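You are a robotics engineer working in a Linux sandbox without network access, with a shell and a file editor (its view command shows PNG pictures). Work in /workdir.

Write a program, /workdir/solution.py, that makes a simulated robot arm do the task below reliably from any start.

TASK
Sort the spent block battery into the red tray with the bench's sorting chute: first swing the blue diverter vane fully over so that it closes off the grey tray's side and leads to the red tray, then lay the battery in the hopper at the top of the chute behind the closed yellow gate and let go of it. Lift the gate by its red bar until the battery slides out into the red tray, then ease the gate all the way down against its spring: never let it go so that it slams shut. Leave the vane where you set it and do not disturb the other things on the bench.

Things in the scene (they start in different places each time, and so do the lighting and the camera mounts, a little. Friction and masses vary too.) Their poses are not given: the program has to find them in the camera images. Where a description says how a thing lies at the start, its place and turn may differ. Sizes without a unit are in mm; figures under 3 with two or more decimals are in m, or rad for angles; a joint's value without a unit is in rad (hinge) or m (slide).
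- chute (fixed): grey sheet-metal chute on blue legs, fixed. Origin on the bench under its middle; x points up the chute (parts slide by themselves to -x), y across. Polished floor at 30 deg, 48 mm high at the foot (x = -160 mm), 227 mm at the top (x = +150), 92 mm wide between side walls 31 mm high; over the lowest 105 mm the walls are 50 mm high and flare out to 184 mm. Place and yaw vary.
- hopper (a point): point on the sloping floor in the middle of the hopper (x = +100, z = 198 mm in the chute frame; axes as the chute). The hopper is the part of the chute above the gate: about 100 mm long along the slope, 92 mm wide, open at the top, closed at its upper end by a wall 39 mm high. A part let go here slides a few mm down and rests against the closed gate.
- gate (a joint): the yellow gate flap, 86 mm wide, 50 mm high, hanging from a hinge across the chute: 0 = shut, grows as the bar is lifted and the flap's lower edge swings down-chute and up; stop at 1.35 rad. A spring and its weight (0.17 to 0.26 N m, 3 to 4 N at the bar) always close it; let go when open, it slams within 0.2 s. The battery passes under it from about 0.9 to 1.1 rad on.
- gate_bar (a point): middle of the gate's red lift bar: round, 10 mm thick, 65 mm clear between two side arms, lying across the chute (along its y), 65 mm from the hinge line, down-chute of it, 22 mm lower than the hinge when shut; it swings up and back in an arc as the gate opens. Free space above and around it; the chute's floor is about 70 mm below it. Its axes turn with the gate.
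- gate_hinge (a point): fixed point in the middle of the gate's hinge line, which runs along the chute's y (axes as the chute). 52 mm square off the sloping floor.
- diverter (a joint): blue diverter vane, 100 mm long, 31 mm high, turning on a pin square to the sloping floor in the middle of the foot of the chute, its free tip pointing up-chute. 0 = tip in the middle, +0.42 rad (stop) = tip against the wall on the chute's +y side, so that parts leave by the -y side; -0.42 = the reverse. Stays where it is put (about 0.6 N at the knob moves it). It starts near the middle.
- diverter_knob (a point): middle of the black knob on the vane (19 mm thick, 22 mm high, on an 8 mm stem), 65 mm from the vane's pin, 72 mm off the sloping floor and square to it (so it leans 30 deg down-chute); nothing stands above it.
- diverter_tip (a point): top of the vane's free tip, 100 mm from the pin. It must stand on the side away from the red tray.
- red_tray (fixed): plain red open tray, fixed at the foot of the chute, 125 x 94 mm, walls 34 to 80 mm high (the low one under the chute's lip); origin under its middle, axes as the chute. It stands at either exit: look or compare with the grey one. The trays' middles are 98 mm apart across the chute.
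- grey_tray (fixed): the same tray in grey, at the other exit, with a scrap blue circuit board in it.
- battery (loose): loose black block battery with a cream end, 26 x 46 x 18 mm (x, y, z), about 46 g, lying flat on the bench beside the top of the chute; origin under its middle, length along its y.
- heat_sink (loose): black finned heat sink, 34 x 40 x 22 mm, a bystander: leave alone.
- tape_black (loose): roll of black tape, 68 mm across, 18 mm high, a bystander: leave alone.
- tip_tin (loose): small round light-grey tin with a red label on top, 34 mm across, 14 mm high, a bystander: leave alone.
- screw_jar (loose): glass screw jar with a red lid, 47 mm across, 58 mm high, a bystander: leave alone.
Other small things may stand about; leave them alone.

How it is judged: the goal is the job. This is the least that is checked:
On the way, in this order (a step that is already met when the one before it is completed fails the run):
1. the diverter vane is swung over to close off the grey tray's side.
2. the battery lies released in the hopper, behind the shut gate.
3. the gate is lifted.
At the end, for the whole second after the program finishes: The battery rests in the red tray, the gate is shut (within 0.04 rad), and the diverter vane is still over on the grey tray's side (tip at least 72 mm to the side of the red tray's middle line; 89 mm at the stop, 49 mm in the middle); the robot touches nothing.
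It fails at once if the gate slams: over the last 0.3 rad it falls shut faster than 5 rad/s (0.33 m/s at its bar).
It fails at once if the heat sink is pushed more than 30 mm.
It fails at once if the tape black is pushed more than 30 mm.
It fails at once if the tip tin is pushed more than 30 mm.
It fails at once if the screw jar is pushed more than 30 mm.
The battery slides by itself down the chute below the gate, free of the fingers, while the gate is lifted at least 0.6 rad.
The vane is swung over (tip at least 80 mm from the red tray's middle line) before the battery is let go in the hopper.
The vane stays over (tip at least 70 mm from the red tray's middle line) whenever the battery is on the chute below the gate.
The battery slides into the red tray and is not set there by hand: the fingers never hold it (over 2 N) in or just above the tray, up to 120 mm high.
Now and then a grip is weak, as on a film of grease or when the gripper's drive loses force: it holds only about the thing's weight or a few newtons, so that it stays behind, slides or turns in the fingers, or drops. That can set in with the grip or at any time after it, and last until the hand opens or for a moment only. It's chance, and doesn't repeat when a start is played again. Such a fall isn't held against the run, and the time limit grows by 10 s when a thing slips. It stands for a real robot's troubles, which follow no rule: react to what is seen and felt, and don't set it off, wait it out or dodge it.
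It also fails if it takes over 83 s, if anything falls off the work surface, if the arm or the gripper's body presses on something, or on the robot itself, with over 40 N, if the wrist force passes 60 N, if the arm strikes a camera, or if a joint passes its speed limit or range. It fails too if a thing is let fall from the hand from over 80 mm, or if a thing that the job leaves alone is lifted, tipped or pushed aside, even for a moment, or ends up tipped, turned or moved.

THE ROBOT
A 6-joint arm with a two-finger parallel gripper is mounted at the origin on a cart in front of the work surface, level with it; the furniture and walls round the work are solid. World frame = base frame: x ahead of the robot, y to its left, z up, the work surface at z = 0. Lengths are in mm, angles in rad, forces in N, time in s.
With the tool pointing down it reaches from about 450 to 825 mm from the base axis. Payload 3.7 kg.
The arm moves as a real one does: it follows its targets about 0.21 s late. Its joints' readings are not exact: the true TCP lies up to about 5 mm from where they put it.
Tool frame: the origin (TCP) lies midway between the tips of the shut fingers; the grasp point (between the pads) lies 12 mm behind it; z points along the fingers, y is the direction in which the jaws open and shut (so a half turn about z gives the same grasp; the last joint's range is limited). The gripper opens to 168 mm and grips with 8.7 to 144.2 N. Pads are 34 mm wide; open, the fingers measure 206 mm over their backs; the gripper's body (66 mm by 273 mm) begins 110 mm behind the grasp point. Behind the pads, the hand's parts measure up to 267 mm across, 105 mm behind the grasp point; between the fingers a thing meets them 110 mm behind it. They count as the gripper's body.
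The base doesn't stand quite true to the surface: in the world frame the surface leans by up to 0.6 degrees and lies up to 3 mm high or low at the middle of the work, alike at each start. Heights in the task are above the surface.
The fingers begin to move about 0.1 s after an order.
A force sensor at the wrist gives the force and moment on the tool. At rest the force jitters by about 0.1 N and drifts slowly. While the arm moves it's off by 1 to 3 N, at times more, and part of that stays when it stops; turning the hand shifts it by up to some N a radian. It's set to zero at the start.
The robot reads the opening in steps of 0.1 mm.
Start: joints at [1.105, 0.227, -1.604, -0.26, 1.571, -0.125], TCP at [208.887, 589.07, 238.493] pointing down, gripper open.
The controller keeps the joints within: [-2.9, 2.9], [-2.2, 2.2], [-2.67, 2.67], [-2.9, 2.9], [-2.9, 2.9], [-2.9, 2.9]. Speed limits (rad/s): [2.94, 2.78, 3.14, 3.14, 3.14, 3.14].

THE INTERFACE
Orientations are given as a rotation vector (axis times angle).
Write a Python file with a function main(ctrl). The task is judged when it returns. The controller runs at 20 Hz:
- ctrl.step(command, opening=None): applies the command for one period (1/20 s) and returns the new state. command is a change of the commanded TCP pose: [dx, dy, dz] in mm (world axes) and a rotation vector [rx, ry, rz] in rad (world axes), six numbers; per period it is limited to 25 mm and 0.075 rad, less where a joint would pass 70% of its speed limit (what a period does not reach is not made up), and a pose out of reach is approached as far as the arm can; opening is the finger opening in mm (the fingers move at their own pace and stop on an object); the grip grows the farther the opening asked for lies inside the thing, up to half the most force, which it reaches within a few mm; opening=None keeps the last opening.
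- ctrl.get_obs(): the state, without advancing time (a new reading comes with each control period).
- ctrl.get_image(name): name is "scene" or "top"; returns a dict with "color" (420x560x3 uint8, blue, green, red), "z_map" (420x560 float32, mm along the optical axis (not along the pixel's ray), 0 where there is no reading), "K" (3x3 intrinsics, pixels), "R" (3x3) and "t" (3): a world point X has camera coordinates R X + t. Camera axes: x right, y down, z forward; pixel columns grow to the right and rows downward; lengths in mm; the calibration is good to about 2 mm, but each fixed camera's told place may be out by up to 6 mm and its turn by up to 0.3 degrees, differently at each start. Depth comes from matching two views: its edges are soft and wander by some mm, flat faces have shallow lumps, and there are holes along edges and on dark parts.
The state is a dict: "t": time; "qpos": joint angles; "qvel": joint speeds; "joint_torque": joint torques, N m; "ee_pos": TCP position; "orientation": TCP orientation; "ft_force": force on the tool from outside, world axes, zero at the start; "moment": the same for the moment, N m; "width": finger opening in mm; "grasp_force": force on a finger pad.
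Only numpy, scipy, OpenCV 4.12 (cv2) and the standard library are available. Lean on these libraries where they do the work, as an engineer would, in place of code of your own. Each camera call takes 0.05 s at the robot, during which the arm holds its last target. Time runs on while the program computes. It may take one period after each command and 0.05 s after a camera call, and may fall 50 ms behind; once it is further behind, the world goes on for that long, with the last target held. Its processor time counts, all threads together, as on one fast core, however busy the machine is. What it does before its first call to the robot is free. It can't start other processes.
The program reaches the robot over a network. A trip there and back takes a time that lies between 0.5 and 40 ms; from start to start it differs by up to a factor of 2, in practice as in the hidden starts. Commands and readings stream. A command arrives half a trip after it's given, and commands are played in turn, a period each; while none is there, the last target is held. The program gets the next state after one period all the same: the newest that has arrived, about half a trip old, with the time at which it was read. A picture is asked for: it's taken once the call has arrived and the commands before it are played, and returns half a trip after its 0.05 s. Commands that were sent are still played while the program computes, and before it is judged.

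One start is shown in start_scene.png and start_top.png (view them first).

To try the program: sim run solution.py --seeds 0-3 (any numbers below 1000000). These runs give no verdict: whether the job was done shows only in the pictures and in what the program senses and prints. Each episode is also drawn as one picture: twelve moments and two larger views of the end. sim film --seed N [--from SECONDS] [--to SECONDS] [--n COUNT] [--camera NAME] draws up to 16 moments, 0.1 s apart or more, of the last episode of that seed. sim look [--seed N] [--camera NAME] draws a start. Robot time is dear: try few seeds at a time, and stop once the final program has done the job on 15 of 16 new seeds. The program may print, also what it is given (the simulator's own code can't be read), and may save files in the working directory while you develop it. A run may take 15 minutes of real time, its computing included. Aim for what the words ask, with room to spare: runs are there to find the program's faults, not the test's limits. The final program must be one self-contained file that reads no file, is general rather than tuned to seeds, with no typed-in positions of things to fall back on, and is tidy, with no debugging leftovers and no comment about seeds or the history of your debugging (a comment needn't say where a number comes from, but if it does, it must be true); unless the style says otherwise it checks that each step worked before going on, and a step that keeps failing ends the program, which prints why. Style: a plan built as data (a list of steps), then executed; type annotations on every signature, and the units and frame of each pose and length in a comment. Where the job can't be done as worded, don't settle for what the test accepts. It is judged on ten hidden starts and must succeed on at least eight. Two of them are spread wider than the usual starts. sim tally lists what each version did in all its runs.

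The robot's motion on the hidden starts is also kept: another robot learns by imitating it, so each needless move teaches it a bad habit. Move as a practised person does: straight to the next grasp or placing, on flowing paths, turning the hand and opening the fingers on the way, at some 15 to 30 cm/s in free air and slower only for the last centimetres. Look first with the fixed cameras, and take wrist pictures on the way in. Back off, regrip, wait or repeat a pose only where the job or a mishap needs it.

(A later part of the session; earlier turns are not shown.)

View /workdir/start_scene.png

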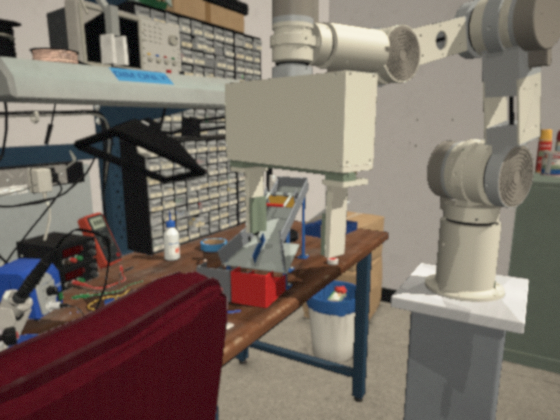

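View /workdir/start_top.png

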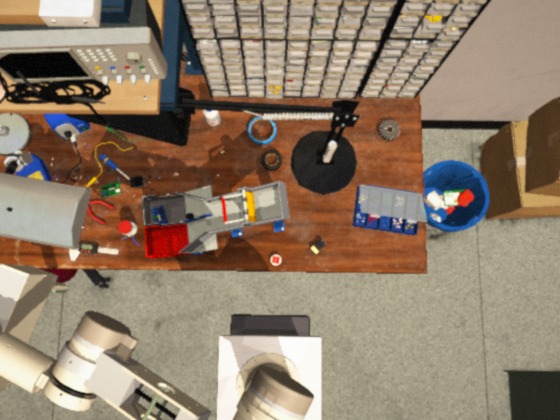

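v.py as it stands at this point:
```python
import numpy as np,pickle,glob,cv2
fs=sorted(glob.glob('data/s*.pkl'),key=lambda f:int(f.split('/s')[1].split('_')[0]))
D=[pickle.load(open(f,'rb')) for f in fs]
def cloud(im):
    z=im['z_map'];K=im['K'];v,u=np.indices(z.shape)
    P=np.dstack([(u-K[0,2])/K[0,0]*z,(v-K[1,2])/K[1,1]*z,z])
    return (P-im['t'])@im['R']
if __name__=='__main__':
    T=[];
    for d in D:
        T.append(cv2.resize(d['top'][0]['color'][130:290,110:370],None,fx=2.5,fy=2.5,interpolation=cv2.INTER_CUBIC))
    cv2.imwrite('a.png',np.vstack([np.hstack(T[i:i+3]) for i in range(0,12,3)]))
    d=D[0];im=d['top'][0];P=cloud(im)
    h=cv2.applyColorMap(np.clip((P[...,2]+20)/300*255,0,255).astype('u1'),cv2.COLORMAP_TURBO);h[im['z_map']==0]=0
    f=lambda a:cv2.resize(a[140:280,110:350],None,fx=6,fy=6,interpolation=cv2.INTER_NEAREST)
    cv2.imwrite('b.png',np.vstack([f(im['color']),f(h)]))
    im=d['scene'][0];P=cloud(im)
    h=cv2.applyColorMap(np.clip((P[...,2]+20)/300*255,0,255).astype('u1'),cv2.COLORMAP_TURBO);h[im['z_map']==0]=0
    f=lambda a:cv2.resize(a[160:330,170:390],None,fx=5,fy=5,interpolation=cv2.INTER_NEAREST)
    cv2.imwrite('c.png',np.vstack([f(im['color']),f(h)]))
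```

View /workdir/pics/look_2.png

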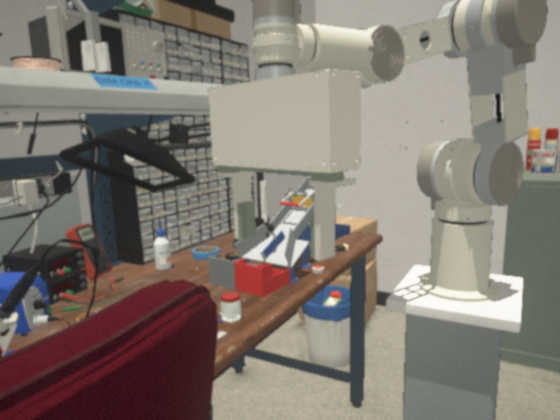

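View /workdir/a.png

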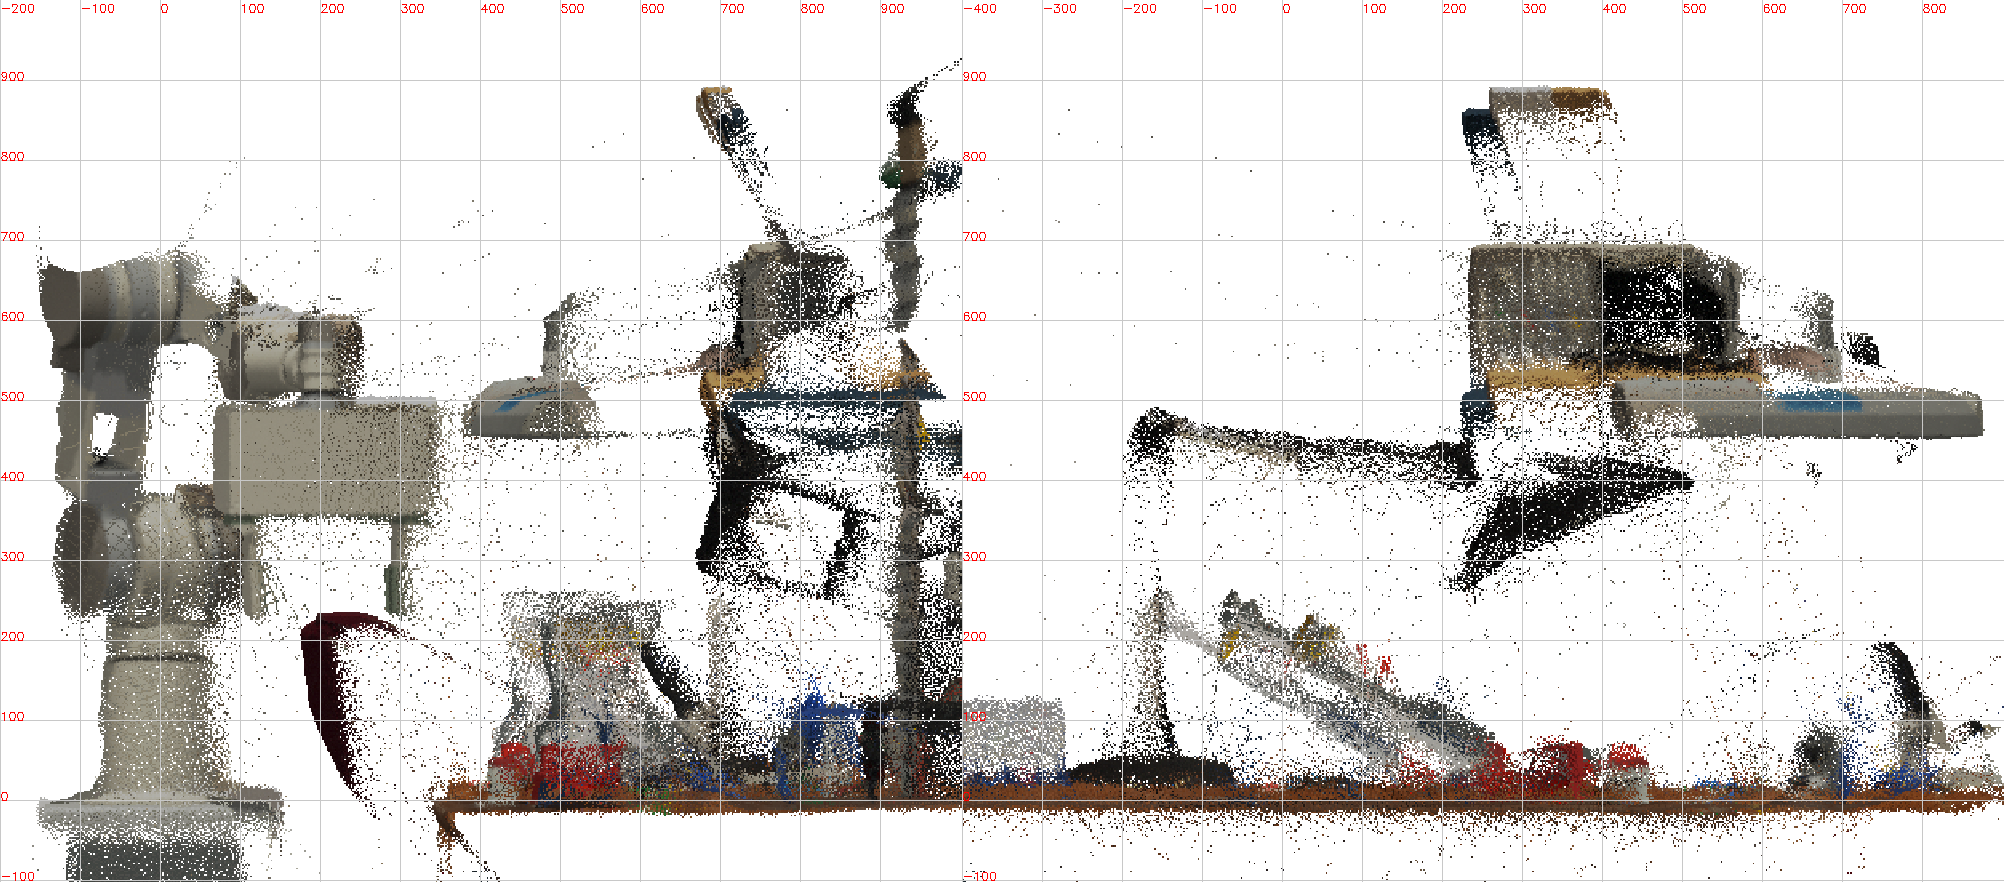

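```bash
cd /workdir; cat > m3.py <<'E'
from v import *
from scipy.spatial.transform import Rotation as Rot
np.set_printoptions(precision=2,suppress=True,linewidth=150)
def plane(Q,th=(15,8,5,4)):
    A=np.c_[Q[:,0]-620,Q[:,1],np.ones(len(Q))];c=np.array([0,0,np.median(Q[:,2])])
    for t in th:
        k=abs(A@c-Q[:,2])<t;c=np.linalg.lstsq(A[k],Q[k,2],rcond=None)[0]
    return c
def ortho(im,R,t,z,xs,ys):
    X,Y=np.meshgrid(xs,ys,indexing='ij');P=np.dstack([X,Y,z+0*X])@R.T+t;p=P@im['K'].T
    return cv2.remap(im['color'],(p[...,0]/p[...,2]).astype('f4'),(p[...,1]/p[...,2]).astype('f4'),cv2.INTER_CUBIC)
if __name__=='__main__':
  out=[];ref={}
  for d in D:
    im=d['top'][0];P=cloud(im);m=(im['z_map']>0)&(abs(P[...,2])<25)&(P[...,0]>370)&(P[...,0]<950)&(abs(P[...,1])<500)
    c=plane(P[m]);r=[np.degrees(c[0]),np.degrees(c[1]),c[2]]
    for nm,z,xs,ys in (('cart',0,np.arange(60,200.),np.arange(-200,60.)),('lamp',20,np.arange(580,780.),np.arange(-330,-130.)),('left',0,np.arange(600,760.),np.arange(480,640.))):
        g=cv2.cvtColor(ortho(im,im['R'],im['t'],z,xs,ys),cv2.COLOR_BGR2GRAY).astype('f4')
        if nm not in ref: ref[nm]=g
        W=np.eye(2,3,dtype='f4')
        try: cv2.findTransformECC(ref[nm],g,W,cv2.MOTION_TRANSLATION,(3,200,1e-6),None,9)
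        except: pass
        r+=[W[1,2],W[0,2]]
    out.append(r);print(np.array(r))
  out=np.array(out);print(np.corrcoef(out.T)[:3]);print(out.std(0))
  for a,b in((0,5),(1,6)):
    p=np.polyfit(out[:,a],out[:,b],1);print(p,np.std(out[:,b]-np.polyval(p,out[:,a])))
E
python3 m3.py
```

```text
[ 0.18 -0.38  6.68 -0.   -0.    0.   -0.    0.   -0.  ]
[ 0.25 -0.2  -3.29 -9.72  7.66 -7.92  9.47 -9.76  7.01]
[ 0.26 -0.21  9.86 -0.52 -5.08  3.41  3.52  1.06  3.88]
[ 0.03 -0.62  5.36 -3.21 -5.11 -2.12 -3.45 -6.83 -5.2 ]
[  0.03  -0.4   -9.59 -10.68   2.58 -11.28   3.04 -10.43  -1.04]
[ 0.09 -0.48 -0.2  -4.48 12.81 -4.29  1.12 -5.38 -1.86]
[ 0.27 -0.55  1.69 -4.8   1.36  0.33  0.64 -5.75 -0.89]
[ 0.5  -0.33  8.27 -1.    2.79  0.34  1.15 -4.36  1.54]
[ 0.12 -0.33 -1.09 -4.86 -1.62 -3.01 -1.61 -5.03 -1.48]
[ 0.31 -0.46  8.66  1.88  4.95  5.63  3.54  4.07  2.55]
[ 0.12 -0.12 -4.26 -3.53  5.47 -3.83  4.6  -4.76  2.58]
[ -0.02  -0.42  -3.06 -12.21  -2.23  -9.69   1.89 -13.99  -1.46]
[[ 1.    0.23  0.62  0.58  0.15  0.65  0.23  0.54  0.55]
 [ 0.23  1.   -0.16 -0.02  0.15 -0.09  0.66  0.08  0.77]
 [ 0.62 -0.16  1.    0.85 -0.32  0.9  -0.29  0.76  0.08]]
[0.14 0.14 5.9  4.25 5.06 4.89 3.14 4.84 3.08]
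[22.31 -6.68] 3.7285581478073317
[14.8   7.53] 2.3620167872378284
```

```bash
cd /workdir; cat > m4.py <<'E'
from v import *
from m3 import plane,ortho
from scipy import ndimage as nd, optimize as op
np.set_printoptions(precision=1,suppress=True,linewidth=170)
def at(im,uv,z):
    C=-im['R'].T@im['t'];r=np.c_[uv,np.ones(len(uv))]@np.linalg.inv(im['K']).T@im['R']
    return C+r*((z-C[2])/r[:,2])[:,None]
avg=[];HM=[];SP=[];SC=[]
for d in D:
    im=dict(d['top'][0]);P=cloud(im);ok=im['z_map']>0;m=ok&(abs(P[...,2])<25)&(P[...,0]>370)&(P[...,0]<950)&(abs(P[...,1])<500)
    c=plane(P[m]);n=np.array([-c[0],-c[1],1]);n/=np.linalg.norm(n);ex=np.cross([0,1,0],n);ex/=np.linalg.norm(ex);B=np.c_[ex,np.cross(n,ex),n]
    o=np.array([620,0,c[2]])-B@[620,0,0];im['t']=im['t']+im['R']@o;im['R']=im['R']@B;P=cloud(im)
    col=im['color'].astype('f4');hsv=cv2.cvtColor(im['color'],cv2.COLOR_BGR2HSV)
    reg=ok&(P[...,0]>350)&(P[...,0]<700)&(abs(P[...,1])<400)
    ye=reg&(hsv[...,0]>15)&(hsv[...,0]<35)&(hsv[...,1]>150)&(P[...,2]>150)&(P[...,2]<260)
    yc=np.median(P[ye],0)
    red=(col[...,2]>1.8*col[...,1])&(col[...,2]>1.8*col[...,0])&(abs(col[...,1]-col[...,0])<.15*col[...,2])
    v,u=np.nonzero(red);Q=at(im,np.c_[u,v],201);k=np.linalg.norm(Q[:,:2]-yc[:2],axis=1)<105
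    lab,_=nd.label(red,np.ones((3,3)));l=np.bincount(lab[v[k],u[k]]).argmax();mm=nd.binary_dilation(lab==l,iterations=2)
    v,u=np.nonzero(mm);w=np.clip(col[v,u,2]-col[v,u,1]-30,0,None);Q=at(im,np.c_[u,v],201);bc=np.average(Q,0,w);ev,E=np.linalg.eigh(np.cov(Q[:,:2].T,aweights=w))
    ax=E[:,0]*np.sign(E[:,0]@(yc-bc)[:2]);yaw=np.arctan2(ax[1],ax[0])
    def fr(yaw):
        R=np.array([[np.cos(yaw),-np.sin(yaw),0],[np.sin(yaw),np.cos(yaw),0],[0,0,1]]);return R,np.r_[bc[:2],0]+24*R[:,0]
    R,o=fr(yaw);L=(P[ok]-o)@R;h=L[:,2]-48-(L[:,0]+160)*.57735
    k=(abs(h)<10)&(((L[:,0]>-150)&(L[:,0]<-90)&(abs(L[:,1])<85))|((L[:,0]>-90)&(L[:,0]<135)&(abs(L[:,1])<35)))
    A=np.c_[L[k,:2],np.ones(k.sum())];s=op.least_squares(lambda p:A@p-h[k],[0,0,0],loss='cauchy',f_scale=2).x
    dk=(col.max(2)<70);v,u=np.nonzero(dk);Q=(at(im,np.c_[u,v],146)-o)@R;kk=(abs(Q[:,0]+135)<30)&(abs(Q[:,1])<30)
    cr=(hsv[...,0]>18)&(hsv[...,0]<40)&(hsv[...,1]>50)&(hsv[...,2]>150);v,u=np.nonzero(cr);Q2=(at(im,np.c_[u,v],15)-o)@R;k2=(Q2[:,0]>150)&(Q2[:,0]<330)&(abs(Q2[:,1]+50)<150)&(Q2@R[0]+o[0]>360)
    print('o',o,'yaw %.1f'%(np.degrees(yaw)+90),'dyaw %.2f slope %.3f off %.1f'%(np.degrees(s[1]/.577),s[0],s[2]),'bar sd',ev**.5,'knob',Q[kk].mean(0),kk.sum(),'cream',np.median(Q2[k2],0),np.median(Q2[k2],0)@R.T+o)
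    SP.append(L);SC.append(im['color'][ok])
    i2=dict(im);i2['t']=im['t']+im['R']@o;i2['R']=im['R']@R
    avg.append(ortho(i2,i2['R'],i2['t'],15,np.arange(100,340.),np.arange(-220,90.)))
    cv2.rectangle(avg[-1],(220-49,0),(220+49,50),(0,255,0))
cv2.imwrite('b.png',cv2.resize(np.vstack([np.hstack(avg[i:i+4]) for i in(0,4,8)]),None,fx=1.5,fy=1.5))
P=np.vstack(SP);C=np.vstack(SC)
def view(k,ax,lo,hi,s=3):
    img=np.zeros(((hi[1]-lo[1])*s,(hi[0]-lo[0])*s,3),'u1')+np.uint8([255,230,200])
    for p,c in zip(P[k],C[k]):cv2.circle(img,(int((p[ax[0]]-lo[0])*s),int((hi[1]-p[ax[1]])*s)),1,(c*.8).tolist(),-1)
    for a in range(lo[0],hi[0],50):x=(a-lo[0])*s;cv2.line(img,(x,0),(x,2000),(0,160,0));cv2.putText(img,str(a),(x,12),0,.5,(0,0,255))
    for a in range(lo[1],hi[1],50):x=(hi[1]-a)*s;cv2.line(img,(0,x),(2000,x),(0,160,0));cv2.putText(img,str(a),(0,x),0,.5,(0,0,255))
    return img
cv2.imwrite('a.png',np.vstack([view((abs(P[:,1])<25)&(abs(P[:,0])<320),(0,2),(-350,0),(200,280)),view((P[:,2]>25)&(abs(P[:,1])<120)&(abs(P[:,0])<320),(0,1),(-350,-150),(200,130))]))
E
python3 m4.py
```

View /workdir/a.png

View /workdir/b.png

```text
o [497.1 -14.4   0. ] yaw -8.4 dyaw -1.90 slope 0.004 off -1.8 bar sd [ 2.7 20.1] knob [-130.4   -8.3  146. ] 24 cream [227.2 -55.1  15. ] [ 409.3 -231.1   15. ]
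o [554.2 101.2   0. ] yaw 7.5 dyaw -4.26 slope -0.011 off -1.3 bar sd [ 3.2 20.5] knob [-130.2    1.1  146. ] 33 cream [277.3 -92.6  15. ] [ 498.4 -185.8   15. ]
o [547.   74.3   0. ] yaw -6.8 dyaw 2.72 slope 0.015 off -1.7 bar sd [ 2.6 20.2] knob [-129.1   -0.1  146. ] 27 cream [207.2 -41.6  15. ] [ 481.2 -126.4   15. ]
o [560.9  79.9   0. ] yaw 1.6 dyaw -0.86 slope 0.001 off -1.0 bar sd [ 3.2 20. ] knob [-129.8   -0.4  146. ] 29 cream [259.3 -56.3  15. ] [ 511.8 -180.8   15. ]
o [515.1  73.2   0. ] yaw -7.2 dyaw -2.95 slope -0.016 off -0.1 bar sd [ 3.1 19.9] knob [-130.5    3.   146. ] 28 cream [237.4 -20.9  15. ] [ 464.8 -159.8   15. ]
o [516.7  29.4   0. ] yaw -4.0 dyaw 0.06 slope -0.007 off -0.6 bar sd [ 3.3 20.2] knob [-129.9    4.4  146. ] 33 cream [199.7 -35.2  15. ] [ 467.7 -167.4   15. ]
o [510.  90.   0.] yaw -1.6 dyaw 2.29 slope 0.009 off 0.5 bar sd [ 3.  20.3] knob [-129.1    5.7  146. ] 19 cream [189.9 -35.7  15. ] [468.9 -98.9  15. ]
o [479.8  43.7   0. ] yaw -5.9 dyaw -1.00 slope 0.004 off -2.1 bar sd [ 3.  20.4] knob [-128.6   -3.3  146. ] 43 cream [212.3  -5.4  15. ] [ 452.5 -166.9   15. ]
o [513.9  90.9   0. ] yaw -7.6 dyaw -3.91 slope -0.005 off -1.4 bar sd [ 2.9 20.2] knob [-129.4   -4.6  146. ] 37 cream [214.5 -16.4  15. ] [ 469.1 -119.6   15. ]
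o [560.9  99.8   0. ] yaw 5.0 dyaw -1.01 slope 0.004 off -0.7 bar sd [ 2.8 20.2] knob [-127.5    1.4  146. ] 29 cream [ 225.2 -138.    15. ] [ 443.2 -136.7   15. ]
o [543.2  61.1   0. ] yaw -6.4 dyaw 1.64 slope -0.010 off -2.2 bar sd [ 3.2 20.3] knob [-130.2    1.3  146. ] 20 cream [217.1 -20.9  15. ] [ 498.1 -152.3   15. ]
o [540.4 103.4   0. ] yaw -4.2 dyaw -2.10 slope 0.001 off -0.3 bar sd [ 2.6 20.2] knob [-134.   -12.4  146. ] 36 cream [319.8   5.6  15. ] [ 522.5 -215.9   15. ]
```

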